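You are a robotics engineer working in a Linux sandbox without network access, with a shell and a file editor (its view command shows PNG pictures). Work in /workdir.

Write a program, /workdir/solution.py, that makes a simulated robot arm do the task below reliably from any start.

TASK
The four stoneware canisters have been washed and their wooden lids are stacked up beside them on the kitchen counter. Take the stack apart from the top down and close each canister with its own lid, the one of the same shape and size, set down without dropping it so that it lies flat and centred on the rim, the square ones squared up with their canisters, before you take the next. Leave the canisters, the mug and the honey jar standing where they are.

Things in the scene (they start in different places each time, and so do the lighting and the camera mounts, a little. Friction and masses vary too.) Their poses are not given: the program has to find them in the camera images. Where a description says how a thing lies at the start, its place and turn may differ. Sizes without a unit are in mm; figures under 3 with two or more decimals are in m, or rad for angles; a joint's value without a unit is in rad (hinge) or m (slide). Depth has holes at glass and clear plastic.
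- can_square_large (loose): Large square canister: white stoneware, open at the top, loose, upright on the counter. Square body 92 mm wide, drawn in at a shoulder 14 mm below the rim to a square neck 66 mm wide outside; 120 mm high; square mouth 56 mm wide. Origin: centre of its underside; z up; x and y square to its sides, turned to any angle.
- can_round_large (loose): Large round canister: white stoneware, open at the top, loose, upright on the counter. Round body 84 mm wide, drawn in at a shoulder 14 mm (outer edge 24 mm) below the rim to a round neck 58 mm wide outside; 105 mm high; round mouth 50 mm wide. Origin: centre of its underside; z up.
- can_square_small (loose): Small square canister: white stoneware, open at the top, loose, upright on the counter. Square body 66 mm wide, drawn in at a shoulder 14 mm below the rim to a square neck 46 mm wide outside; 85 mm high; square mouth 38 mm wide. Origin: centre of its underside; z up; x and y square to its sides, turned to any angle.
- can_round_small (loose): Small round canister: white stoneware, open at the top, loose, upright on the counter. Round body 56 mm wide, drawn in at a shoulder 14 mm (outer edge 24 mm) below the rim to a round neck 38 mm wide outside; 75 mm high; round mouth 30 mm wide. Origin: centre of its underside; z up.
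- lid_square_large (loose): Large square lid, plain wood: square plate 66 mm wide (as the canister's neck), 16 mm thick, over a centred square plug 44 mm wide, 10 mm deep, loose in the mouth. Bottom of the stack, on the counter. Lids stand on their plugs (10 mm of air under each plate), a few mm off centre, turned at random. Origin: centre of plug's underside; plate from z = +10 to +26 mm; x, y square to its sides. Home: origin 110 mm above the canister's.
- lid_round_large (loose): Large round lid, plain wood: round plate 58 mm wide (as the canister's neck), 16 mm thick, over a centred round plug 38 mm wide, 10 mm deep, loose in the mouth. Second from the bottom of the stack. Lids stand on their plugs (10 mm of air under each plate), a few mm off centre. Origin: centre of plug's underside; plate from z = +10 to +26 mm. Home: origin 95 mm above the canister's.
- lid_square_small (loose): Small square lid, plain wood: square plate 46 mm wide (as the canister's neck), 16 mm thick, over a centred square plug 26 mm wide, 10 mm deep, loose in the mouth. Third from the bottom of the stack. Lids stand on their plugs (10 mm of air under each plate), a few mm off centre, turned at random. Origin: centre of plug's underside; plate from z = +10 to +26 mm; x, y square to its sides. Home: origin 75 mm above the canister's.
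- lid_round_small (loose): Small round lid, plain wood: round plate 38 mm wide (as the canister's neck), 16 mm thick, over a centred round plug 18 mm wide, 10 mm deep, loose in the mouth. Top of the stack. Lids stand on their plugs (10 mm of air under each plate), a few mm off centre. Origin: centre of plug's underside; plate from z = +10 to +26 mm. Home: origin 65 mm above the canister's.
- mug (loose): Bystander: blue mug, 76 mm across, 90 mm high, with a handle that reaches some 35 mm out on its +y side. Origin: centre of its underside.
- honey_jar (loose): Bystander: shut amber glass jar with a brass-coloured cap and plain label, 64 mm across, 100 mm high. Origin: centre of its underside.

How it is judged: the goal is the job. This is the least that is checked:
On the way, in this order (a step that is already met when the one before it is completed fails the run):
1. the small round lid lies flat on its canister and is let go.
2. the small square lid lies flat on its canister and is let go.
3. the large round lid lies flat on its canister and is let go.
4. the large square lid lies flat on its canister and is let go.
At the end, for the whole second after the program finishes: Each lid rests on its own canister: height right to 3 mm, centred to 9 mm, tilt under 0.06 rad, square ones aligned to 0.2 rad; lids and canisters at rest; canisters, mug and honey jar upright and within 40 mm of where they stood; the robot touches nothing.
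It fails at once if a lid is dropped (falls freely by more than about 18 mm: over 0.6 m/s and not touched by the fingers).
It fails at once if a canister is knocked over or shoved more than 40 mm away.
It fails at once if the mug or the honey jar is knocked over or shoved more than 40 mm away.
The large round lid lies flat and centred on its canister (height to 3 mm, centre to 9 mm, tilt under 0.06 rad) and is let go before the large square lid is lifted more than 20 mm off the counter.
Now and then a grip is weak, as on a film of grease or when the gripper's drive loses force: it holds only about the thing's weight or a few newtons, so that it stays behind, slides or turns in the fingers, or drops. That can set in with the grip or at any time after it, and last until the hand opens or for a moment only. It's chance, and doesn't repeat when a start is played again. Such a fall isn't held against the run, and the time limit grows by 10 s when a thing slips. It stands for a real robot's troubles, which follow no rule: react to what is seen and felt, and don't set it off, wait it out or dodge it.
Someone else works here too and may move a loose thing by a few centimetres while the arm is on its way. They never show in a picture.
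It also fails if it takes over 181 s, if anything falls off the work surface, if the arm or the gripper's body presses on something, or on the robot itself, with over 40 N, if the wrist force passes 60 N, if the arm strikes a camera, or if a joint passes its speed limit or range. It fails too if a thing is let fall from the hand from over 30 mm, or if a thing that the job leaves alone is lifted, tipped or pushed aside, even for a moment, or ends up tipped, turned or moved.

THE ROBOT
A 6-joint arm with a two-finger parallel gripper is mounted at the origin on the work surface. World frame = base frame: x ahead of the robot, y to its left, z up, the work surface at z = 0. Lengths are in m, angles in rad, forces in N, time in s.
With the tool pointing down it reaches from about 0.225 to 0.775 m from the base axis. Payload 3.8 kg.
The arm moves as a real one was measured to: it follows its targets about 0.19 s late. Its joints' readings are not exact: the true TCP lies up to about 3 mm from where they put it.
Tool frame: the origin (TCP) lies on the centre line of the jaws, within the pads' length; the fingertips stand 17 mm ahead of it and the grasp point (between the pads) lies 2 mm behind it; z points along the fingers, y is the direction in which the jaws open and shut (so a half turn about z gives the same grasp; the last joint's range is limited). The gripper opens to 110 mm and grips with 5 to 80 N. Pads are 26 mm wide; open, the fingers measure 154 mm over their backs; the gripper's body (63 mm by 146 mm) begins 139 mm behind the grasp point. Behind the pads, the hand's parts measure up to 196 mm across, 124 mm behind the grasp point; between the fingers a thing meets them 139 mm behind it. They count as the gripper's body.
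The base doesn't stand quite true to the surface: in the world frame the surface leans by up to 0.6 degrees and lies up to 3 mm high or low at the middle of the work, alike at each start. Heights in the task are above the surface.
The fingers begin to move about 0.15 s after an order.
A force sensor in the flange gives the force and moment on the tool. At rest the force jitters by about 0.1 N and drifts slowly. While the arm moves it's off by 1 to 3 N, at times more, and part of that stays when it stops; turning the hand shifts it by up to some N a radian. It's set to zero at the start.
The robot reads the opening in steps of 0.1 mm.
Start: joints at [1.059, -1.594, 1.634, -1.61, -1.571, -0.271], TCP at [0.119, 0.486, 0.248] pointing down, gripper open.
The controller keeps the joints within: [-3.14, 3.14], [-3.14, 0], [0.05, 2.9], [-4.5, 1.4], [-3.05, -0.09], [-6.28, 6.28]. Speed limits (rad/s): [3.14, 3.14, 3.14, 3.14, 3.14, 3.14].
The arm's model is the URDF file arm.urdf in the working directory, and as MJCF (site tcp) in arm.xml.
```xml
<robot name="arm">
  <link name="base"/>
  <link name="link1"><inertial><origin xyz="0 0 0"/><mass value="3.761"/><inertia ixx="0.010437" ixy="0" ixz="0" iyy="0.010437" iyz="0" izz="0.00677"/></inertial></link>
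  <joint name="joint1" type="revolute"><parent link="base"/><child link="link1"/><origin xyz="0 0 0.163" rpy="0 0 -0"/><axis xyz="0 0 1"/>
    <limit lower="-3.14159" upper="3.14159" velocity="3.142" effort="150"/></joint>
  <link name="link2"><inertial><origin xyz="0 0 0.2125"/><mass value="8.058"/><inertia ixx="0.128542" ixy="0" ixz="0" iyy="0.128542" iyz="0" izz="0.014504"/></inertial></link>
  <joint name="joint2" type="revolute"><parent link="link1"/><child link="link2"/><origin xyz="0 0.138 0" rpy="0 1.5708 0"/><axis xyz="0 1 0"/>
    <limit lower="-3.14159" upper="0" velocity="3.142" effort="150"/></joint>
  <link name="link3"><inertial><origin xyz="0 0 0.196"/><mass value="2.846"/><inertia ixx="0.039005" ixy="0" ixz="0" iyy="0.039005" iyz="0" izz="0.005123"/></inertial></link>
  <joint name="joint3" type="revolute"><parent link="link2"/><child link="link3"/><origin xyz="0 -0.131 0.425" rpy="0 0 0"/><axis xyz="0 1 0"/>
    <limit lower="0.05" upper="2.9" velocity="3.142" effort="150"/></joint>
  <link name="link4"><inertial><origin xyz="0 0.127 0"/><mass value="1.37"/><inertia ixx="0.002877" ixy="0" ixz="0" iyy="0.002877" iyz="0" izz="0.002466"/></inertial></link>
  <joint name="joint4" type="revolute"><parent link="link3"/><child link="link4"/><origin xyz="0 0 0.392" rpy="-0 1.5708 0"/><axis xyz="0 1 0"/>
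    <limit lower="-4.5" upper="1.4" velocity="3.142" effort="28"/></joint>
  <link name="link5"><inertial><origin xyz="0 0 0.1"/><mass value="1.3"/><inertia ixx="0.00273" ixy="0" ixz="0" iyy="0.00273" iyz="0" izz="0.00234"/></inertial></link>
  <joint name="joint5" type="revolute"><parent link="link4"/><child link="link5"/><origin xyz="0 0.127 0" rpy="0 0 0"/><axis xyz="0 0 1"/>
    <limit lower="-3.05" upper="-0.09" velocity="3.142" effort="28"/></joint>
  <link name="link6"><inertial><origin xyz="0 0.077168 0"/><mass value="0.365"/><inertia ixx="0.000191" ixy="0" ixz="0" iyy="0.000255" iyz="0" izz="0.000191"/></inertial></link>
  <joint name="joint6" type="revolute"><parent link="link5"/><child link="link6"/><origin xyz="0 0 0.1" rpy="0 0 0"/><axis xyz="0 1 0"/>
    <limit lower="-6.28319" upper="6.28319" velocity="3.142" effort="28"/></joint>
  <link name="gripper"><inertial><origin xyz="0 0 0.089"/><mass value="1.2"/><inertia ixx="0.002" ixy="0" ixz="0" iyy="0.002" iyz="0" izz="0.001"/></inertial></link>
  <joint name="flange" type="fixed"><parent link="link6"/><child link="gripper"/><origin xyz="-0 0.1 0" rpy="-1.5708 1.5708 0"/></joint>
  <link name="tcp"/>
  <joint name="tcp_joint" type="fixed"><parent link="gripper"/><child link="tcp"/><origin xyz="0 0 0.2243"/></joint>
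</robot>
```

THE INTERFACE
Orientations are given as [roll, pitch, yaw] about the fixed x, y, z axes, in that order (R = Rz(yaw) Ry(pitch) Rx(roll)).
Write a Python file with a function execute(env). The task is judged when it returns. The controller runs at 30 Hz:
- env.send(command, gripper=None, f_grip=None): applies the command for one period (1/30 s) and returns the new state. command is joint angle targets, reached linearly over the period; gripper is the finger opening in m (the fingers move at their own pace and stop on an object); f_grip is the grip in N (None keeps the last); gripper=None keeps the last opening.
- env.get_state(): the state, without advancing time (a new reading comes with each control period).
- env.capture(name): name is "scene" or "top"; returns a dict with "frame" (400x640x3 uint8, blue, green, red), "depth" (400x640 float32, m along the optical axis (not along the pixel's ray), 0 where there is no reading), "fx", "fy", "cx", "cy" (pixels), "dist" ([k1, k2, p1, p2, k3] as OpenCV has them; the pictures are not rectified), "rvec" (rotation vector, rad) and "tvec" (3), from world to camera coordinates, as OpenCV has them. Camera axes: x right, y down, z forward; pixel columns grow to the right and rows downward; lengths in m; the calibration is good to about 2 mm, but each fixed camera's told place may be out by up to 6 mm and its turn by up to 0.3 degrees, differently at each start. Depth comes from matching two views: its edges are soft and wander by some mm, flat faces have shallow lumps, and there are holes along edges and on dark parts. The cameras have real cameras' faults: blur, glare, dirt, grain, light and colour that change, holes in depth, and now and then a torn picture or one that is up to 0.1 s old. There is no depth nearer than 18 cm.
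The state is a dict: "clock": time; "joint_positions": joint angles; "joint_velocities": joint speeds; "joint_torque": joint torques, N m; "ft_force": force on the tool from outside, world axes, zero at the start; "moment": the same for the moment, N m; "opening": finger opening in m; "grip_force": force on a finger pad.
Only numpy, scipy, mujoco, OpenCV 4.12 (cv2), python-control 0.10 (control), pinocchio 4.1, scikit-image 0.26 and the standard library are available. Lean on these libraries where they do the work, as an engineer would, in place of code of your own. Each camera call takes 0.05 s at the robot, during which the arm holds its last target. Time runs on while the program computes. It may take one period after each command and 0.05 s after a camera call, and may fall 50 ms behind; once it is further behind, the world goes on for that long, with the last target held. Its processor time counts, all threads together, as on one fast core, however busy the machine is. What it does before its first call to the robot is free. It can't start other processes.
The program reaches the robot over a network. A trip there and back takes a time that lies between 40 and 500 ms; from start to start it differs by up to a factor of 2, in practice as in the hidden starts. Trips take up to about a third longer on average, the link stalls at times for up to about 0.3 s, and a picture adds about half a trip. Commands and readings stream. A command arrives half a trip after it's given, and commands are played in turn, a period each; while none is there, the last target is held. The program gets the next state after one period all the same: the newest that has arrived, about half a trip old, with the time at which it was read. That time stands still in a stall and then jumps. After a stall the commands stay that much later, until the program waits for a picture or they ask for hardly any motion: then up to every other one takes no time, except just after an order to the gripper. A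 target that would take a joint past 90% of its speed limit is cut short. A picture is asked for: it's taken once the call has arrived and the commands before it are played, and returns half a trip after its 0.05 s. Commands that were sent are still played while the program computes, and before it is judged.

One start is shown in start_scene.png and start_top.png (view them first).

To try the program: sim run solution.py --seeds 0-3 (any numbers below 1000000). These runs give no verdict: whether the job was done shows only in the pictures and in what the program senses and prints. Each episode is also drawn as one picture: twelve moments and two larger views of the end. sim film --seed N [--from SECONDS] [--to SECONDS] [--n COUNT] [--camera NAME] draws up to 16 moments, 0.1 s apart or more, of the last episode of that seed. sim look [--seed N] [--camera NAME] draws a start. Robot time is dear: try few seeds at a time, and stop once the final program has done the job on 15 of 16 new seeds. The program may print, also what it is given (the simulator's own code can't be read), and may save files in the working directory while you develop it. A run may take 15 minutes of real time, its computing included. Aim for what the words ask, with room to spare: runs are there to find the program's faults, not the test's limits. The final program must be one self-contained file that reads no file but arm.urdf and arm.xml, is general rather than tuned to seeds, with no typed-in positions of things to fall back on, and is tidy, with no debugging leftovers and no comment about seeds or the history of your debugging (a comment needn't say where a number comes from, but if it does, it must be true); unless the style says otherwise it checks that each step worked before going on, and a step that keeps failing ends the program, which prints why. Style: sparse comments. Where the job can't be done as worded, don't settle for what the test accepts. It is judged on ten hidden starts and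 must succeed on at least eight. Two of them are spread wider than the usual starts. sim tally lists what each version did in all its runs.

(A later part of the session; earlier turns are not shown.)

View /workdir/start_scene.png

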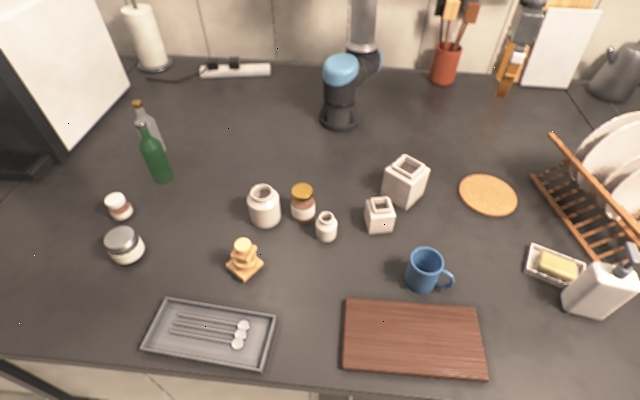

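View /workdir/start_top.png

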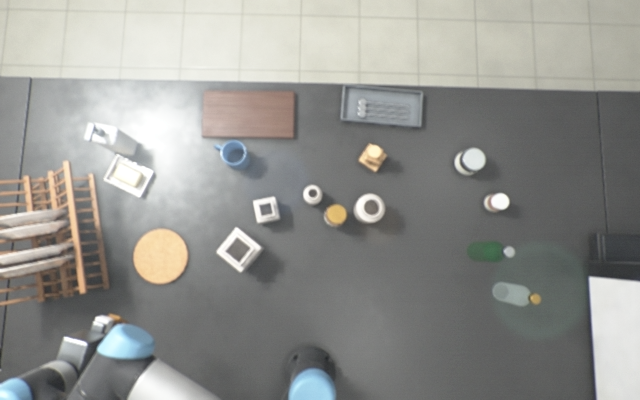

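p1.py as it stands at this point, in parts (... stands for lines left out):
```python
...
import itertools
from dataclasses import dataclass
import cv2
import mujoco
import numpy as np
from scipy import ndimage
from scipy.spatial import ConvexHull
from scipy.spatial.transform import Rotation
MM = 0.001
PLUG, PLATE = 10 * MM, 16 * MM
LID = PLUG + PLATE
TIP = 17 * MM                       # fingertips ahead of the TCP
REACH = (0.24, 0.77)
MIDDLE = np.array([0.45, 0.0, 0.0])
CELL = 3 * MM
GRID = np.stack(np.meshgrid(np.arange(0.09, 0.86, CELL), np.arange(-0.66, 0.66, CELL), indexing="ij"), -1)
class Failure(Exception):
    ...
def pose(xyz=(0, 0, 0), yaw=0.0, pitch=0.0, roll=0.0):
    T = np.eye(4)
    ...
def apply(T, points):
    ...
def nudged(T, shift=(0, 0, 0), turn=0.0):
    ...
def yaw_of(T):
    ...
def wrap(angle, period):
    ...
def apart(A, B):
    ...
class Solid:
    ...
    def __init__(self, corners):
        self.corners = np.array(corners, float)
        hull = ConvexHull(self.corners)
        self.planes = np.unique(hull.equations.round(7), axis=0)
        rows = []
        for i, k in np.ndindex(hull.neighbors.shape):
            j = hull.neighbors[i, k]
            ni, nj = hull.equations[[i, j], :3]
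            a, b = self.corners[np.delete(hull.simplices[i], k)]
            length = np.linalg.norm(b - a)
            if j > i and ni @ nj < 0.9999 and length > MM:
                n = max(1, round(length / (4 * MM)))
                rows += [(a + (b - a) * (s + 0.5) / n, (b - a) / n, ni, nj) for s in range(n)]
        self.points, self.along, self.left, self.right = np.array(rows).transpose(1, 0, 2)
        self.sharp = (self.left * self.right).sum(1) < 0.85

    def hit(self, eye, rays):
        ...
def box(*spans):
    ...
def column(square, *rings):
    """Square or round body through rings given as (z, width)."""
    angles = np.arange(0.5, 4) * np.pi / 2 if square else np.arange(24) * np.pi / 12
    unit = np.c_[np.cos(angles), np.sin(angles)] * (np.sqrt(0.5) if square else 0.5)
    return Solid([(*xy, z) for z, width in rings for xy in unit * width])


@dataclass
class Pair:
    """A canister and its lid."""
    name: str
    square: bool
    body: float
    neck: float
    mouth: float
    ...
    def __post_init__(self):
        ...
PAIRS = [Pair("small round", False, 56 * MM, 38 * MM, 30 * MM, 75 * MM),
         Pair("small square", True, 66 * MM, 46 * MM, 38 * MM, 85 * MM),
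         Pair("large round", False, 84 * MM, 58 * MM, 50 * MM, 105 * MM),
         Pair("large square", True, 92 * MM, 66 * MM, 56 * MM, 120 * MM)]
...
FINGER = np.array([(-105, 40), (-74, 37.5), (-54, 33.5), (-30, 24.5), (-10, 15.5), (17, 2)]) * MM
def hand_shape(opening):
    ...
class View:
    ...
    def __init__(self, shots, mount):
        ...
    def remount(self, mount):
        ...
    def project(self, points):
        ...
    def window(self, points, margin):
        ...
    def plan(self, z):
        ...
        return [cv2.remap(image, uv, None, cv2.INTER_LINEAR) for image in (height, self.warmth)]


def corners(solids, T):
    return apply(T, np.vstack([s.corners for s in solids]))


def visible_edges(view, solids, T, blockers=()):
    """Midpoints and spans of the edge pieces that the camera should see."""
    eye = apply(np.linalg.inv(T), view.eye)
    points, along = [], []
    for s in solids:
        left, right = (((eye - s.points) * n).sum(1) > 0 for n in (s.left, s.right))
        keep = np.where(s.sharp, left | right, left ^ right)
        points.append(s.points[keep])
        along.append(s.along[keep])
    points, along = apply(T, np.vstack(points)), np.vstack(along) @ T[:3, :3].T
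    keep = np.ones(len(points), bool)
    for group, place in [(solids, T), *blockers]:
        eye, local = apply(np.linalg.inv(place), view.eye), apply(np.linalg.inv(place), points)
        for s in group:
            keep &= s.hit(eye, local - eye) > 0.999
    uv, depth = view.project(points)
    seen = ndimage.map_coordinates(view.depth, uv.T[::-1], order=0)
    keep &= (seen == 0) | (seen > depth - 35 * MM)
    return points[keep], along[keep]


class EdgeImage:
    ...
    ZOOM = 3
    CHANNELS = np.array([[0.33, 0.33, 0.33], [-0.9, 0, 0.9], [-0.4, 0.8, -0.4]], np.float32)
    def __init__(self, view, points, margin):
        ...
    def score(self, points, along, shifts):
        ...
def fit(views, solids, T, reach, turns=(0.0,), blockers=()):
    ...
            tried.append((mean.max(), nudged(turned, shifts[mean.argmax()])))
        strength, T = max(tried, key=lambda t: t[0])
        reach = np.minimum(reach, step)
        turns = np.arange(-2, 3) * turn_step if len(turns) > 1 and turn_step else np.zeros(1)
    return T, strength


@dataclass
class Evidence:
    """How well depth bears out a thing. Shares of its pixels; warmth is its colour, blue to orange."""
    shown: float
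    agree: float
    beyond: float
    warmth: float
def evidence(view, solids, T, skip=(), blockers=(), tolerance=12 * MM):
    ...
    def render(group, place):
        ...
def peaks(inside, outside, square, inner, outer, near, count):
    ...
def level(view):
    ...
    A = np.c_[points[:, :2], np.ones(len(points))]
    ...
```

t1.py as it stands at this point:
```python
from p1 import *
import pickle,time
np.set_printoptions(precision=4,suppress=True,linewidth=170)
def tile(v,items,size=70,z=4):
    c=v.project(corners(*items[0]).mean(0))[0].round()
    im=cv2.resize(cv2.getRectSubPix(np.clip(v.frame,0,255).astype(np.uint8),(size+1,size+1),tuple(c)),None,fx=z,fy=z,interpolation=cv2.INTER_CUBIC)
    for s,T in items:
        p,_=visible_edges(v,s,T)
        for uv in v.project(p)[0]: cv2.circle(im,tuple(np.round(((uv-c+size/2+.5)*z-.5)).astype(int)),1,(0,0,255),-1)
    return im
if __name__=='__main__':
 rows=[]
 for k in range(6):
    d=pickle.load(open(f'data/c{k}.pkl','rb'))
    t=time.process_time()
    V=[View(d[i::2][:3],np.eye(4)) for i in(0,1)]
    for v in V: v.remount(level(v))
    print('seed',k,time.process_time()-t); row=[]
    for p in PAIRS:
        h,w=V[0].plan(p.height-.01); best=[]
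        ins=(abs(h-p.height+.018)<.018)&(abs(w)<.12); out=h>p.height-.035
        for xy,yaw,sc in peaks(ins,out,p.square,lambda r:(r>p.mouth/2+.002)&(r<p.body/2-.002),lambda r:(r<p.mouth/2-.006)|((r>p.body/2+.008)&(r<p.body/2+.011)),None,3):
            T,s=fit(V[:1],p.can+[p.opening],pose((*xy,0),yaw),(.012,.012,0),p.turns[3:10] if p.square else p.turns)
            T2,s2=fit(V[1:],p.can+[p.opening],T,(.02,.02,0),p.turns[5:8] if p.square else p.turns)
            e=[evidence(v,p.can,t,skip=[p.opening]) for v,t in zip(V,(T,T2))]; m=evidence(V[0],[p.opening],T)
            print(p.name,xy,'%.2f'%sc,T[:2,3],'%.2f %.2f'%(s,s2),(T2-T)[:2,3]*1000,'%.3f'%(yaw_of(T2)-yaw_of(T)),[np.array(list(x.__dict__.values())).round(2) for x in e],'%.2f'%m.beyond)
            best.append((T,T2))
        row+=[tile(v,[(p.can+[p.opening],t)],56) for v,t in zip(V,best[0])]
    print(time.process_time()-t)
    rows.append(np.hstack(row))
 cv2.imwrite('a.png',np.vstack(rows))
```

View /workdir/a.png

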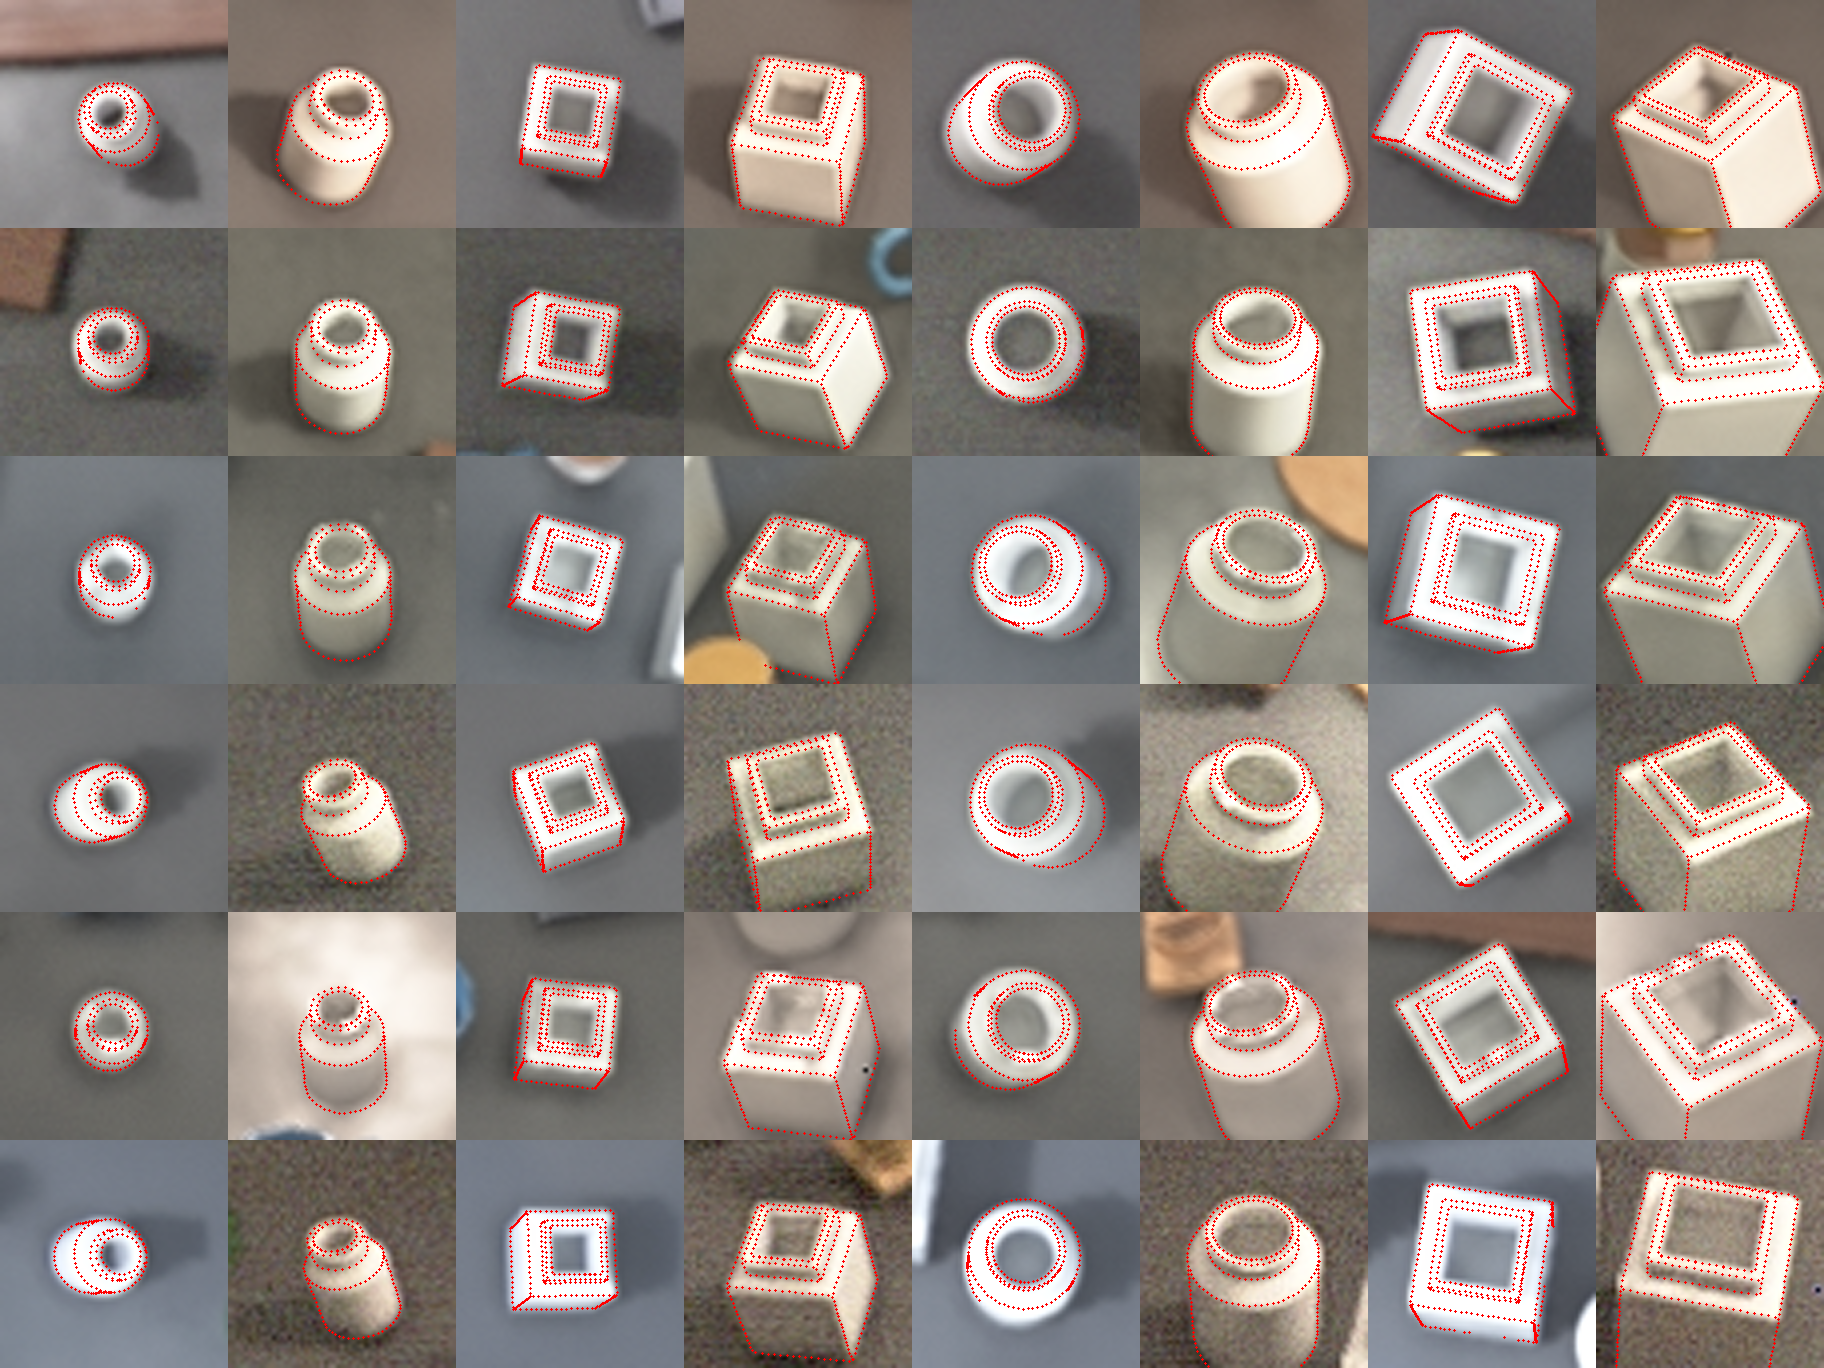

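```bash
cd /workdir; python - <<'E'
s=open('p1.py').read()
a=s.index('def visible_edges'); b=s.index('@dataclass\nclass Evidence')
s=s[:a]+'''def outline(view, solids, T, blockers=(), parts=False):
    """Visible pieces of the outline (or of each part's): points, pixels, outward normals and lengths in pixels."""
    eye = apply(np.linalg.inv(T), view.eye)
    pieces = []
    for s in solids:
        left, right = (((eye - s.points) * n).sum(1) > 0 for n in (s.left, s.right))
        keep = left ^ right
        pieces.append((s.points[keep], s.along[keep], s.points[keep] - s.corners.mean(0)))
    points, along, outward = (np.vstack(p) @ T[:3, :3].T for p in zip(*pieces))
    points += T[:3, 3]
    beside = np.cross(along, points - view.eye)
    beside *= (np.sign((beside * outward).sum(1)) / np.linalg.norm(beside, axis=1))[:, None]
    uv, depth = view.project(points)
    seen = ndimage.map_coordinates(view.depth, uv.T[::-1], order=0)
    keep = (seen == 0) | (seen > depth - 35 * MM)
    for group, place, limit in [(solids, T, 1 if parts else 2), *[(*b, 1) for b in blockers]]:
        eye, local = (apply(np.linalg.inv(place), p) for p in (view.eye, points + 0.3 * MM * beside))
        for s in group:
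            keep &= s.hit(eye, local - eye) > limit
    normal = (view.project(points + along)[0] - uv) @ [[0, 1], [-1, 0]]
    length = np.linalg.norm(normal, axis=1) + 1e-9
    normal *= (np.sign(((view.project(points + MM * beside)[0] - uv) * normal).sum(1)) / length)[:, None]
    return points[keep], uv[keep], normal[keep], length[keep]


class EdgeImage:
    """Colour gradients around one place in a view."""
    ZOOM = 3
    CHANNELS = np.array([[0.33, 0.33, 0.33], [-0.9, 0, 0.9], [-0.4, 0.8, -0.4]], np.float32)

    def __init__(self, view, points, margin):
        self.view = view
        window, self.origin = view.window(points, margin)
        patch = cv2.resize(cv2.transform(view.frame[window], self.CHANNELS), None,
                           fx=self.ZOOM, fy=self.ZOOM, interpolation=cv2.INTER_CUBIC)
        gy, gx = np.gradient(cv2.GaussianBlur(patch, (0, 0), 0.7 * self.ZOOM) * self.ZOOM, axis=(0, 1))
        self.tensor = np.dstack([(gx * gx).sum(2), (gx * gy).sum(2), (gy * gy).sum(2)])

    def strength(self, uv, normal):
        """Gradient along the normals at uv (tries x pieces x 2), less that across them."""
        at = ((uv - self.origin + 0.5) * self.ZOOM - 0.5).astype(np.float32)
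        xx, xy, yy = cv2.remap(self.tensor, at, None, cv2.INTER_LINEAR).transpose(2, 0, 1)
        nx, ny = normal.T.astype(np.float32)
        energy = np.maximum(xx * nx * nx + 2 * xy * nx * ny + yy * ny * ny, 0)
        return np.sqrt(energy) - 0.5 * np.sqrt(np.maximum(xx + yy - energy, 0))


def fit(views, solids, T, reach, turns=(0.0,), blockers=(), parts=False):
    """Match the outline within reach (x, y, z) of T. Returns the pose and the mean edge strength."""
    images = [EdgeImage(v, corners(solids, T), 10 + int(max(reach) / (2 * MM))) for v in views]

    def edges(place):
        found = [(im, *outline(im.view, solids, place, blockers, parts)) for im in images]
        return [f for f in found if len(f[1])]

    def search(place):
        score, total = np.zeros(len(shifts)), 10.0
        for im, points, uv, normal, length in edges(place):
            moved = im.view.project(points.mean(0) + shifts)[0] - im.view.project(points.mean(0))[0]
            score += np.tanh(im.strength(uv + moved[:, None], normal) / 25) @ length
            total += length.sum()
        return nudged(place, shifts[score.argmax()]), score.max() / total

    shifts = np.array(list(itertools.product(*[np.arange(-n, n + 1) * 2 * MM for n in np.ceil(np.array(reach) / (2 * MM))])))
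    T, strength = max((search(nudged(T, turn=turn)) for turn in turns), key=lambda found: found[1])

    # Least squares on each piece's distance to its edge, over x, y, z, turn and the glow that swells bright things.
    spread = np.array([*np.where(reach, 4 * MM, 1e-6), 0.1 if len(turns) > 1 else 1e-6, 0.4])
    offsets, glow = np.linspace(-1.5, 1.5, 13), 0.0
    for _ in range(4):
        A, b = np.diag(spread ** -2), np.zeros(5)
        for im, points, uv, normal, length in edges(T):
            profile = np.maximum(im.strength(uv + (offsets + glow)[:, None, None] * normal, normal), 0.1)
            share = profile ** 6
            gap = offsets @ share / share.sum(0)
            weight = length * np.tanh(profile.max(0) / 12) ** 2 / (1 + (gap / 0.7) ** 2) ** 2
            motions = [*np.eye(3), np.cross((0, 0, 1), points - T[:3, 3])]
            J = np.array([*[((im.view.project(points + MM * m)[0] - uv) * normal).sum(1) / MM for m in motions],
                          np.ones(len(uv))])
            A += J * weight @ J.T
            b += J * weight @ gap
        step = np.linalg.solve(A, b)
        T, glow = nudged(T, step[:3], step[3]), np.clip(glow + step[4], -0.3, 0.8)
    return T, strength


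'''+s[b:]
s=s.replace("        self.sharp = (self.left * self.right).sum(1) < 0.85\n","")
open('p1.py','w').write(s)
E
cat > t1.py <<'E'
from p1 import *
import pickle,time
np.set_printoptions(precision=2,suppress=True,linewidth=170)
def tile(v,items,size=70,z=4,parts=False):
    c=v.project(corners(*items[0]).mean(0))[0].round()
    im=cv2.resize(cv2.getRectSubPix(np.clip(v.frame,0,255).astype(np.uint8),(size+1,size+1),tuple(c)),None,fx=z,fy=z,interpolation=cv2.INTER_CUBIC)
    for s,T in items:
        for uv in outline(v,s,T,parts=parts)[1]: cv2.circle(im,tuple(np.round(((uv-c+size/2+.5)*z-.5)).astype(int)),1,(0,0,255),-1)
    return im
def setup(d):
    V=[View(d[i::2][:3],np.eye(4)) for i in(0,1)]
    M=[level(v) for v in V]
    for v,m in zip(V,M): v.remount(m)
    A=[];B=[]
    for p in PAIRS:
        h,w=V[0].plan(p.height-.01)
        ins=(abs(h-p.height+.018)<.018)&(abs(w)<.12); out=h>p.height-.035
        for xy,yaw,sc in peaks(ins,out,p.square,lambda r:(r>p.mouth/2+.002)&(r<p.body/2-.002),lambda r:(r<p.mouth/2-.006)|((r>p.body/2+.008)&(r<p.body/2+.011)),None,1):
            T,s=fit(V[:1],p.can,pose((*xy,0),yaw),(.012,.012,0),p.turns[3:10] if p.square else p.turns)
            T2,s2=fit(V[1:],p.can,T,(.02,.02,0),p.turns[5:8] if p.square else p.turns)
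            A.append(T);B.append(T2)
    a,b=np.array(A)[:,:3,3],np.array(B)[:,:3,3]
    x,y=(a-a.mean(0))[:,:2].T; u,v=(b-b.mean(0))[:,:2].T
    yaw=(x*v-y*u).sum()/((x*x+y*y).sum()+.05)
    C=pose(b.mean(0),yaw)@pose(-a.mean(0)); M[1]=M[1]@C; V[1].remount(M[1])
    print('align',C[:2,3]*1e3,'%.4f'%yaw,((b-apply(C,a))[:,:2]*1e3).ravel(),[round(yaw_of(s)-yaw_of(t),3) for s,t in zip(A,B)][1::2])
    return V,M,A
if __name__=='__main__':
 rows=[]
 for k in range(6):
    d=pickle.load(open(f'data/c{k}.pkl','rb')); V,M,A=setup(d); row=[]
    p=PAIRS[0]; h,w=V[0].plan(.104)
    for xy,yaw,sc in peaks((abs(h-.104)<.012)&(w>.06),h>.104-.013,False,lambda r:r<p.neck/2-.004,lambda r:(r>p.neck/2+.006)&(r<p.neck/2+.010),None,2):
        print('  stack',xy*1e3,sc)
        if row: continue
        for i,p in enumerate(PAIRS):
            T0=pose((*xy,(3-i)*LID)); bl=[(PAIRS[j].lid,L[j]) for j in range(i)] if i else []
            if not i: L=[]
            T,s=fit(V,p.lid[:1],T0,(.01,.01,0),p.turns,bl); L.append(T)
            one=[fit([v],p.lid[:1],T,(.006,.006,0),blockers=bl) for v in V]
            print('   ',p.name,T[:2,3]*1e3,'%.2f'%s,[((t-T)[:2,3]*1e3,round(s,2)) for t,s in one],[np.array(list(evidence(v,p.lid[:1],T,blockers=bl).__dict__.values())) for v in V])
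        row=[tile(v,[(PAIRS[i].lid[:1],L[i]) for i in sel],50,6) for v in V for sel in([0,2],[1,3])]
    rows.append(np.hstack(row))
 cv2.imwrite('a.png',np.vstack(rows))
E
OMP_NUM_THREADS=1 OPENBLAS_NUM_THREADS=1 python t1.py | sed 's/np.float64//g;s/array//g'
```

View /workdir/a.png

```text
align [-5.13  2.86] 0.0017 [-1.37 -1.08  0.91 -0.51 -0.48  0.16  0.93  1.43] [(0.031), (-0.016)]
  stack [426.   0.] 1.0
    small round [431.18   0.78] 0.51 [(([-1.74, -0.61]), (0.43)), (([2.34, 0.5 ]), (0.51))] [([1.  , 0.86, 0.14, 0.14]), ([1.  , 0.93, 0.07, 0.07])]
    small square [435.42   2.7 ] 0.35 [(([-2.26,  5.95]), (0.43)), (([ 1.97, -0.99]), (0.38))] [([1.  , 0.2 , 0.8 , 0.15]), ([0.98, 0.79, 0.21, 0.14])]
    large round [422.37   6.22] 0.42 [(([-5.19,  5.23]), (0.51)), (([8.49, 0.64]), (0.35))] [([0.98, 0.32, 0.55, 0.21]), ([1.  , 0.91, 0.09, 0.14])]
    large square [424.23   1.09] 0.72 [(([-0.03,  0.04]), (0.66)), (([0.23, 0.01]), (0.75))] [([0.94, 0.88, 0.  , 0.21]), ([0.98, 0.87, 0.  , 0.15])]
  stack [420. 279.] 0.875
align [-11.88   3.62] -0.0030 [-1.89 -0.48  0.94  2.56 -0.43 -0.29  1.37 -1.79] [(-0.017), (-0.006)]
  stack [528. -72.] 1.0
    small round [533.99 -72.82] 0.56 [(([-0.24, -1.21]), (0.55)), (([-1.37,  0.81]), (0.52))] [([1.  , 0.93, 0.07, 0.16]), ([0.97, 0.86, 0.14, 0.08])]
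    small square [535.48 -67.57] 0.37 [(([0.68, 0.08]), (0.47)), (([-6.39, -6.12]), (0.33))] [([1.  , 0.51, 0.45, 0.2 ]), ([0.98, 0.64, 0.36, 0.19])]
    large round [531.26 -60.16] 0.35 [(([-5.5 , -7.11]), (0.45)), (([7.17, 1.81]), (0.35))] [([1.  , 0.26, 0.74, 0.19]), ([0.99, 0.44, 0.56, 0.18])]
    large square [533.61 -75.43] 0.72 [(([-0.68, -2.82]), (0.68)), (([-1.81,  1.16]), (0.71))] [([0.74, 0.51, 0.04, 0.21]), ([0.98, 0.87, 0.01, 0.18])]
  stack [492. 309.] 0.7083334
align [ 1.92 -8.31] -0.0011 [-1.62 -0.72  0.78  1.58  0.19 -2.54  0.65  1.69] [(-0.002), (-0.006)]
  stack [372. 225.] 0.98550725
    small round [375.78 229.18] 0.54 [(([-0.09,  0.61]), (0.58)), (([ 1.42, -2.66]), (0.46))] [([1.  , 0.81, 0.19, 0.16]), ([0.9 , 0.81, 0.19, 0.15])]
    small square [366.02 226.62] 0.32 [(([-0.77,  1.27]), (0.38)), (([ 1.5 , -1.66]), (0.27))] [([1.  , 0.47, 0.53, 0.17]), ([1.  , 0.77, 0.14, 0.19])]
    large round [382.08 217.09] 0.31 [(([-0.33, -3.16]), (0.39)), (([1.15, 1.92]), (0.22))] [([1.  , 0.3 , 0.63, 0.16]), ([1.  , 0.52, 0.34, 0.18])]
    large square [373.51 226.23] 0.55 [(([1.05, 0.26]), (0.65)), (([-4.3 ,  0.18]), (0.41))] [([1.  , 0.96, 0.04, 0.15]), ([0.97, 0.93, 0.  , 0.17])]
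  stack [ 588. -141.] 0.5972222
align [-9.99 -1.6 ] -0.0004 [-0.89  2.6  -0.38  1.52 -0.59 -2.04  1.86 -2.07] [(0.005), (-0.017)]
  stack [336. 333.] 1.0
    small round [335.39 340.  ] 0.44 [(([-2.68,  1.21]), (0.47)), (([ 4.48, -4.86]), (0.48))] [([0.99, 0.88, 0.12, 0.13]), ([0.93, 0.63, 0.37, 0.15])]
    small square [332.55 337.47] 0.31 [(([-1.97, -1.31]), (0.29)), (([ 3.34, -1.82]), (0.35))] [([0.99, 0.72, 0.28, 0.2 ]), ([1.  , 0.84, 0.14, 0.22])]
    large round [344.67 325.53] 0.27 [(([-7.88,  0.92]), (0.33)), (([0.48, 6.21]), (0.29))] [([1.  , 0.2 , 0.8 , 0.16]), ([0.99, 0.52, 0.44, 0.22])]
    large square [333.46 341.43] 0.56 [(([-0.12,  0.4 ]), (0.56)), (([ 0.49, -0.7 ]), (0.5))] [([1.  , 0.94, 0.03, 0.14]), ([0.94, 0.85, 0.03, 0.14])]
  stack [ 663. -174.] 0.6805556
align [-2.87  0.59] -0.0006 [ 2.54 -0.25 -0.05  1.48 -2.16 -2.01 -0.33  0.78] [(0.02), (-0.007)]
  stack [ 357. -279.] 1.0
    small round [ 359.09 -289.4 ] 0.52 [(([-1.24,  0.71]), (0.51)), (([4.1 , 0.96]), (0.47))] [([0.94, 0.69, 0.31, 0.23]), ([0.93, 0.79, 0.21, 0.15])]
    small square [ 357.47 -288.32] 0.37 [(([4.03, 3.37]), (0.37)), (([-2.86, -2.71]), (0.51))] [([1.  , 0.62, 0.26, 0.22]), ([0.97, 0.79, 0.21, 0.17])]
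    large round [ 363.69 -269.92] 0.27 [(([0.05, 1.05]), (0.36)), (([ 3.78, -6.94]), (0.28))] [([0.99, 0.46, 0.4 , 0.21]), ([1.  , 0.54, 0.43, 0.17])]
    large square [ 361.23 -284.11] 0.52 [(([-0.21,  1.89]), (0.46)), (([-3.15, -2.4 ]), (0.61))] [([1.  , 0.83, 0.08, 0.19]), ([0.92, 0.86, 0.  , 0.18])]
  stack [441. 324.] 0.8194444
align [-3.71 -6.56] 0.0042 [ 0.04 -0.48  0.79  0.22 -1.42  0.03  0.58  0.23] [(-0.021), (0.018)]
  stack [ 426. -207.] 1.0
    small round [ 428.56 -209.87] 0.55 [(([-1.69, -1.22]), (0.44)), (([0.96, 0.63]), (0.57))] [([1.  , 0.8 , 0.2 , 0.14]), ([0.99, 0.91, 0.09, 0.14])]
    small square [ 423.07 -210.45] 0.38 [(([1.  , 0.63]), (0.31)), (([-2.77, -1.12]), (0.42))] [([1.  , 0.5 , 0.5 , 0.16]), ([1.  , 0.93, 0.07, 0.17])]
    large round [ 433.62 -205.35] 0.34 [(([-1.64, -1.63]), (0.4)), (([8.35, 7.15]), (0.32))] [([1.  , 0.26, 0.62, 0.17]), ([1.  , 0.78, 0.21, 0.22])]
    large square [ 423.8  -211.07] 0.73 [(([0.04, 0.01]), (0.74)), (([1.29, 0.57]), (0.62))] [([1.  , 0.93, 0.07, 0.16]), ([1.  , 0.94, 0.06, 0.17])]
  stack [603. 222.] 0.6805556
```

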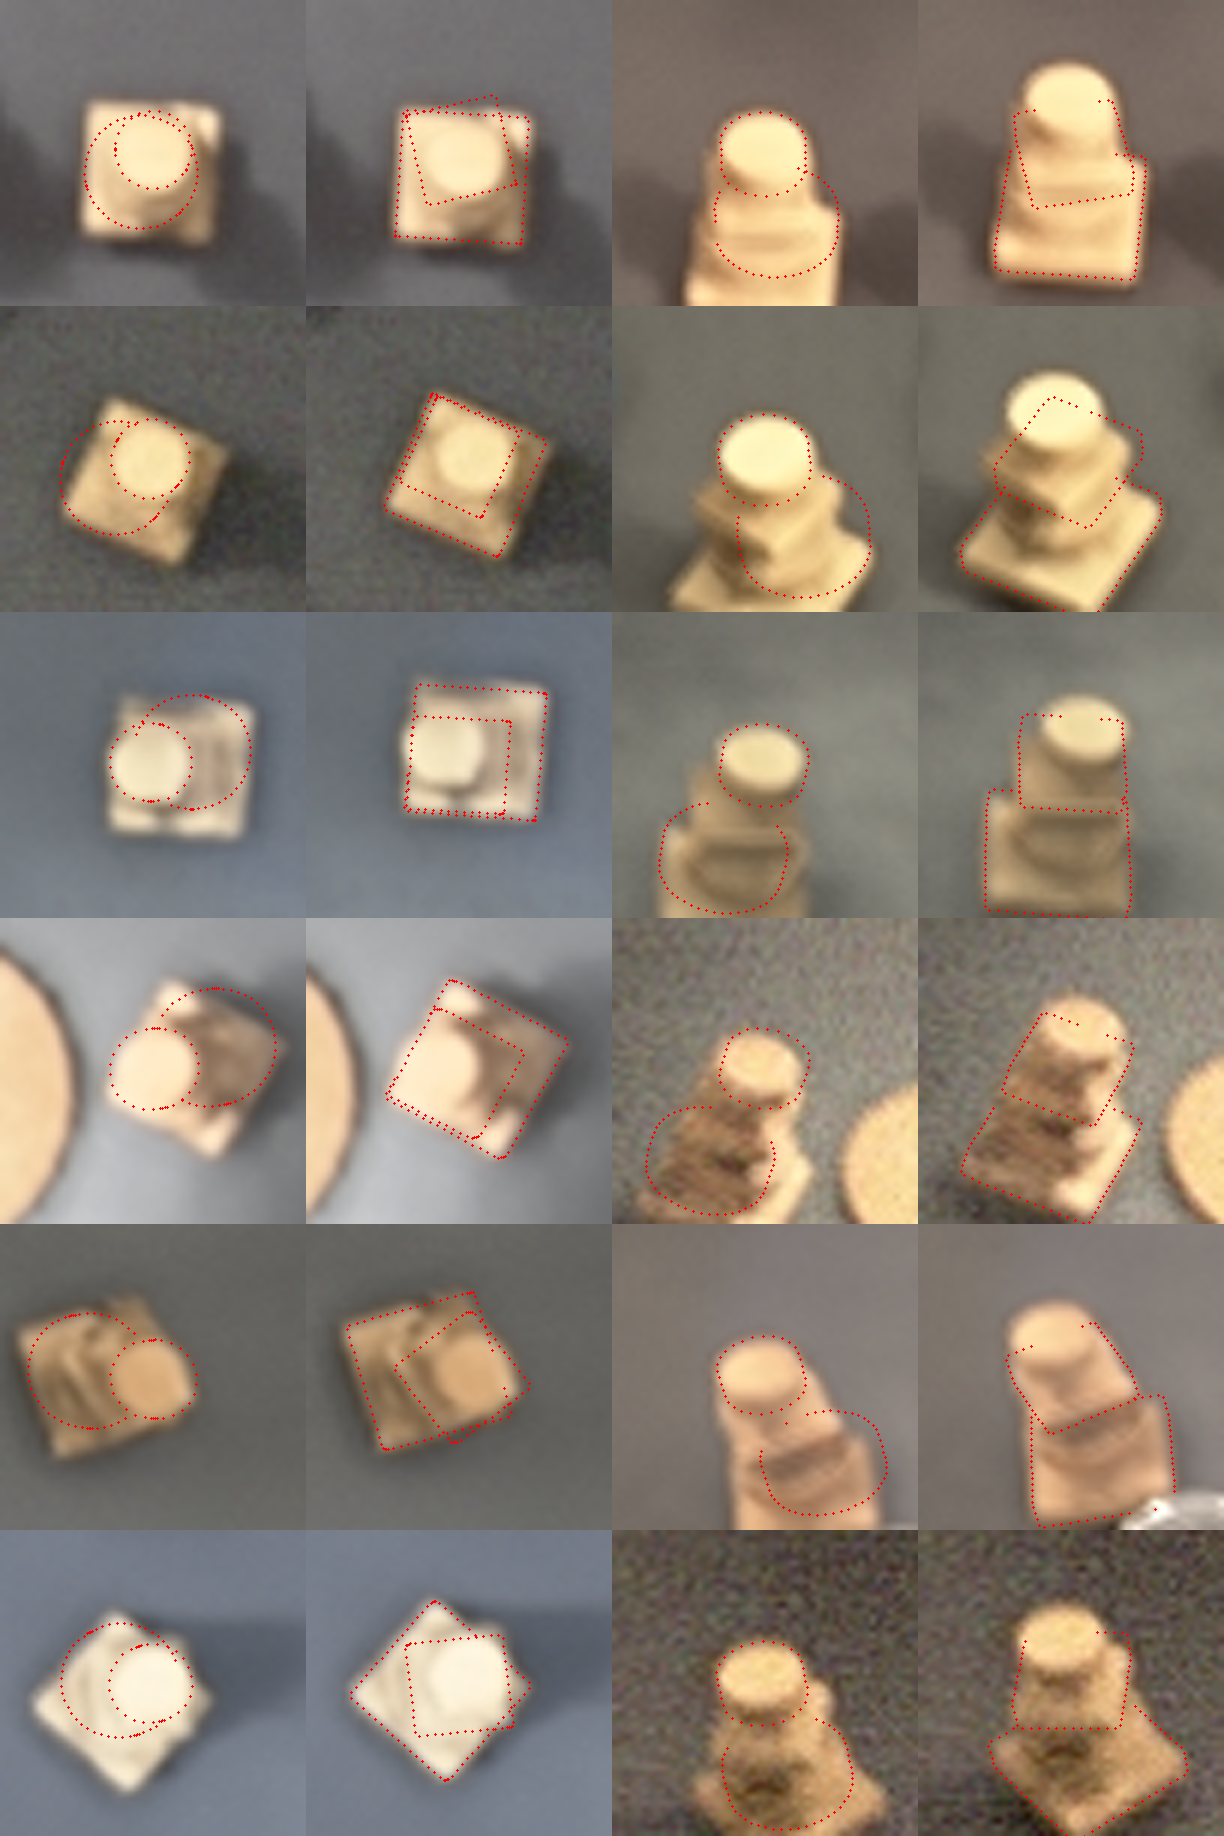

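```bash
cd /workdir; cat > p2.py <<'E'
from p1 import *
from scipy.optimize import minimize

class PileImage:
    """A view's window on a pile of upright lids, compared with drawings of the pile."""
    ZOOM = 4
    def __init__(self, view, points, wd=1.0):
        self.view = view; self.wd=wd
        window, self.origin = view.window(points, 9)
        patch = cv2.GaussianBlur(cv2.transform(view.frame[window], EdgeImage.CHANNELS), (0, 0), 0.6)
        slope = np.array(np.gradient(patch, axis=(0, 1)))
        slope /= (1 + (slope ** 2).sum((0, 3))[..., None] / 10 ** 2) ** 0.3
        self.slope = slope.reshape(-1, 3)
        self.height = view.cloud[window][..., 2]
        self.valid = (view.depth[window] > 0) & (self.height < points[:, 2].max() + 20 * MM)

    def draw(self,lids):
        rows, cols = self.height.shape
        canvas = np.zeros((rows * self.ZOOM, cols * self.ZOOM, 4), np.uint8)
        for i, (pair, T) in enumerate(lids):
            for solid in pair.lid[::-1]:
                points = apply(T, solid.corners)
                uv = np.int32(((self.view.project(points)[0] - self.origin + 0.5) * self.ZOOM - 0.5) * 16)
                z = points[:, 2] / MM
                cv2.fillConvexPoly(canvas, cv2.convexHull(uv), (255, 0, 0, z.mean()), shift=4)
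            cv2.fillConvexPoly(canvas, uv[len(uv) // 2:], (255, 255, 255 * (i == len(lids) - 1), z.max()), shift=4)
        return cv2.resize(canvas, (cols, rows), interpolation=cv2.INTER_AREA).astype(np.float32)
    def terms(self, lids):
        drawn=self.draw(lids)
        shades = np.array(np.gradient(cv2.GaussianBlur(drawn[..., :3], (0, 0), 1.0), axis=(0, 1))).reshape(-1, 3)
        match = shades.T @ self.slope
        explained = (match * np.linalg.solve(shades.T @ shades + np.eye(3), match)).sum()
        error = (cv2.GaussianBlur(drawn[..., 3], (0, 0), 1.3) - self.height / MM)[self.valid]
        return np.log1p((error / 8) ** 2).sum(), explained / 100
    def cost(self,lids):
        a,b=self.terms(lids); return self.wd*a-b*(self.wd<50)

def fit_pile(views, lids, wd=1.0):
    pts=np.vstack([corners(p.lid,T) for p,T in lids])
    images=[PileImage(v,pts,wd) for v in views]
    lids=list(lids)
    def cost(ls):
        xy=np.array([T[:2,3] for _,T in ls])
        return sum(im.cost(ls) for im in images)+ (np.diff(xy,axis=0)**2).sum()/(.005)**2
    best=cost(lids)
    for step,turns in((4*MM,np.arange(1,8)*np.pi/16),(2*MM,np.arange(1,12)*np.pi/24),(1*MM,(-.06,.06)),(.5*MM,(-.03,.03))):
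        shifts=[(step,0,0),(-step,0,0),(0,step,0),(0,-step,0)]
        for sweep in range(4):
            before=best
            for group in [range(len(lids))]+[[i] for i in range(len(lids))]:
                moves=[(s,0) for s in shifts]
                if len(group)==1 and lids[group[0]][0].square and (sweep<2 or len(turns)==2): moves=[((0,0,0),t) for t in turns]+moves
                for batch in ([m for m in moves if m[1]],[m for m in moves if not m[1]]):
                    if not batch: continue
                    tr=[[(p,nudged(T,*m) if i in group else T) for i,(p,T) in enumerate(lids)] for m in batch]
                    cs=[cost(t) for t in tr]
                    if min(cs)<best: best,lids=min(cs),tr[np.argmin(cs)]
            if best==before: break
    return lids,[im.terms(lids) for im in images]
E
cat > t2.py <<'E'
from t1 import *
from p2 import *
rows=[]
def tile2(v,L,size=44,z=7):
    c=v.project(corners(L[1][0].lid,L[1][1]).mean(0))[0].round()
    im=cv2.resize(cv2.getRectSubPix(np.clip(v.frame,0,255).astype(np.uint8),(size+1,size+1),tuple(c)),None,fx=z,fy=z,interpolation=cv2.INTER_CUBIC); raw=im.copy()
    for i,(p,T) in enumerate(L):
        for uv in outline(v,p.lid[:1],T,[(q.lid,U) for q,U in L[i+1:]])[1]: cv2.circle(im,tuple(np.round(((uv-c+size/2+.5)*z-.5)).astype(int)),1,[(0,0,255),(255,0,0)][i%2],-1)
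    return np.hstack([raw,im])
if __name__=='__main__':
 for k in range(6):
    d=pickle.load(open(f'data/c{k}.pkl','rb')); V,M,A=setup(d)
    p=PAIRS[0]; h,w=V[0].plan(.104)
    xy,yaw,sc=next(peaks((abs(h-.104)<.012)&(w>.06),h>.104-.013,False,lambda r:r<p.neck/2-.004,lambda r:(r>p.neck/2+.006)&(r<p.neck/2+.010),None,2))
    L0=[(p,pose((*xy,i*LID))) for i,p in enumerate(PAIRS[::-1])]
    for vs,wd,tag in((V[:1],1,'top'),(V[1:],1,'scene'),(V,100,'depth'),(V,0,'colour'),(V,1,'both')):
        t=time.process_time(); L,tm=fit_pile(vs,L0,wd)
        print('  %-7s'%tag,np.array([(T[:2,3]-xy)*1e3 for p,T in L]).ravel(),np.array([wrap(yaw_of(T),np.pi/2) for p,T in L[::2]]),np.array(tm).ravel().round(),'%.2fs'%(time.process_time()-t))
    rows.append(np.hstack([tile2(v,L) for v in V]))
 cv2.imwrite('a.png',np.vstack(rows))
E
OMP_NUM_THREADS=1 OPENBLAS_NUM_THREADS=1 python t2.py | sed 's/np.float64//g;s/array//g'
```

View /workdir/a.png

```text
align [-5.13  2.86] 0.0017 [-1.37 -1.08  0.91 -0.51 -0.48  0.16  0.93  1.43] [(0.031), (-0.016)]
  top     [-2.   1.5  1.  -1.   1.  -1.   1.5  1.5] [-0.03  0.14] [392. 653.] 0.11s
  scene   [ 0.   1.5  5.5  0.   6.5 -1.5  6.   0. ] [-0.06  0.08] [277. 853.] 0.14s
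  depth   [-1.   1.   3.  -0.5  3.  -2.   5.5  0. ] [0.   0.13] [412. 607. 271. 805.] 0.23s
  colour  [-1.5  1.5 -4.   1.  -1.   1.   4.5  1.5] [-0.06  0.14] [459. 635. 545. 868.] 0.26s
  both    [-1.5  1.   2.5 -0.5  3.  -1.   5.   0. ] [-0.03  0.17] [413. 634. 293. 822.] 0.22s
align [-11.88   3.62] -0.0030 [-1.89 -0.48  0.94  2.56 -0.43 -0.29  1.37 -1.79] [(-0.017), (-0.006)]
  top     [ 6.  -5.5  4.  -1.   4.  -2.   4.   0. ] [-0.39 -0.68] [160. 666.] 0.11s
  scene   [ 7.5 -4.   6.  -0.5  7.  -1.5  8.   1. ] [-0.39 -0.62] [309. 894.] 0.17s
  depth   [ 6.  -5.5  3.5 -1.   3.5 -3.   7.   1. ] [-0.36 -0.65] [179. 623. 296. 779.] 0.29s
  colour  [ 8.  -4.   8.5 -1.  10.   0.   7.5  0.5] [-0.39 -0.49] [621. 587. 459. 948.] 0.25s
  both    [ 5.5 -5.   4.  -1.   4.  -3.   7.   1. ] [-0.39 -0.59] [192. 632. 291. 804.] 0.26s
align [ 1.92 -8.31] -0.0011 [-1.62 -0.72  0.78  1.58  0.19 -2.54  0.65  1.69] [(-0.002), (-0.006)]
  top     [ 2.   0.   4.5  3.   3.  -1.   1.5  2. ] [-0.06  0.  ] [317. 589.] 0.12s
  scene   [ 7.  -0.5  8.   2.   9.5 -2.5  8.   1. ] [-0.06 -0.07] [240. 588.] 0.13s
  depth   [ 4.  -0.5  3.   2.5  3.5 -1.   6.   1.5] [-0.03 -0.06] [384. 532. 307. 464.] 0.22s
  colour  [ 3.   1.   8.5  4.  10.  -2.   6.   1.5] [-0.07  0.  ] [656. 578. 340. 547.] 0.21s
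  both    [ 3.   0.5  4.5  2.5  4.  -1.5  6.   1.5] [-0.06 -0.06] [411. 573. 301. 479.] 0.26s
align [-9.99 -1.6 ] -0.0004 [-0.89  2.6  -0.38  1.52 -0.59 -2.04  1.86 -2.07] [(0.005), (-0.017)]
  top     [-2.5  6.5 -1.   7.5 -0.5  5.   2.   4.5] [-0.49 -0.45] [323. 419.] 0.13s
  scene   [-0.5  7.   2.   3.5  5.   0.   7.5  2.5] [-0.49 -0.46] [306. 463.] 0.16s
  depth   [-2.   7.  -1.5  3.5  0.   4.   3.   4.5] [-0.46 -0.39] [354. 400. 432. 428.] 0.23s
  colour  [-2.5  8.  -1.   5.  -5.   5.   3.   1.5] [-0.49 -0.49] [547. 446. 478. 457.] 0.25s
  both    [-2.   7.5 -1.   4.  -0.5  4.   4.   3.5] [-0.49 -0.39] [382. 413. 411. 451.] 0.24s
align [-2.87  0.59] -0.0006 [ 2.54 -0.25 -0.05  1.48 -2.16 -2.01 -0.33  0.78] [(0.02), (-0.007)]
  top     [ 4.  -0.5  3.5 -1.5  3.5 -0.5  2.  -4.5] [0.29 0.58] [316. 458.] 0.14s
  scene   [11.  -4.   8.5 -4.  11.5 -4.   8.  -8.5] [0.3  0.49] [1144.  649.] 0.13s
  depth   [ 6.5 -4.   5.  -5.   6.  -6.   7.  -7. ] [0.29 0.46] [ 594.  402. 1194.  531.] 0.24s
  colour  [ 5.5 -5.5 10.5  0.  12.5 -3.   5.  -9. ] [0.32 0.59] [ 856.  409. 1318.  654.] 0.27s
  both    [ 6.  -5.   6.  -5.   6.  -5.   5.5 -8. ] [0.32 0.53] [ 588.  411. 1208.  557.] 0.31s
align [-3.71 -6.56] 0.0042 [ 0.04 -0.48  0.79  0.22 -1.42  0.03  0.58  0.23] [(-0.021), (0.018)]
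  top     [-1.5 -4.  -0.5 -7.5  2.5 -1.5  0.  -1. ] [-0.76 -0.19] [337. 700.] 0.13s
  scene   [ 1.  -3.   2.  -2.   6.  -2.   4.5 -3. ] [-0.76  0.07] [340. 797.] 0.13s
  depth   [ 0.  -4.   1.  -3.   1.5 -3.   3.5 -3.5] [-0.76 -0.03] [400. 654. 366. 744.] 0.27s
  colour  [-1.5 -3.5  4.5  0.   4.5 -1.5  3.  -2.5] [-0.76  0.03] [553. 679. 434. 790.] 0.25s
  both    [-1.  -4.   1.  -3.   2.  -3.   3.5 -3.5] [-0.76 -0.03] [405. 680. 372. 752.] 0.24s
```

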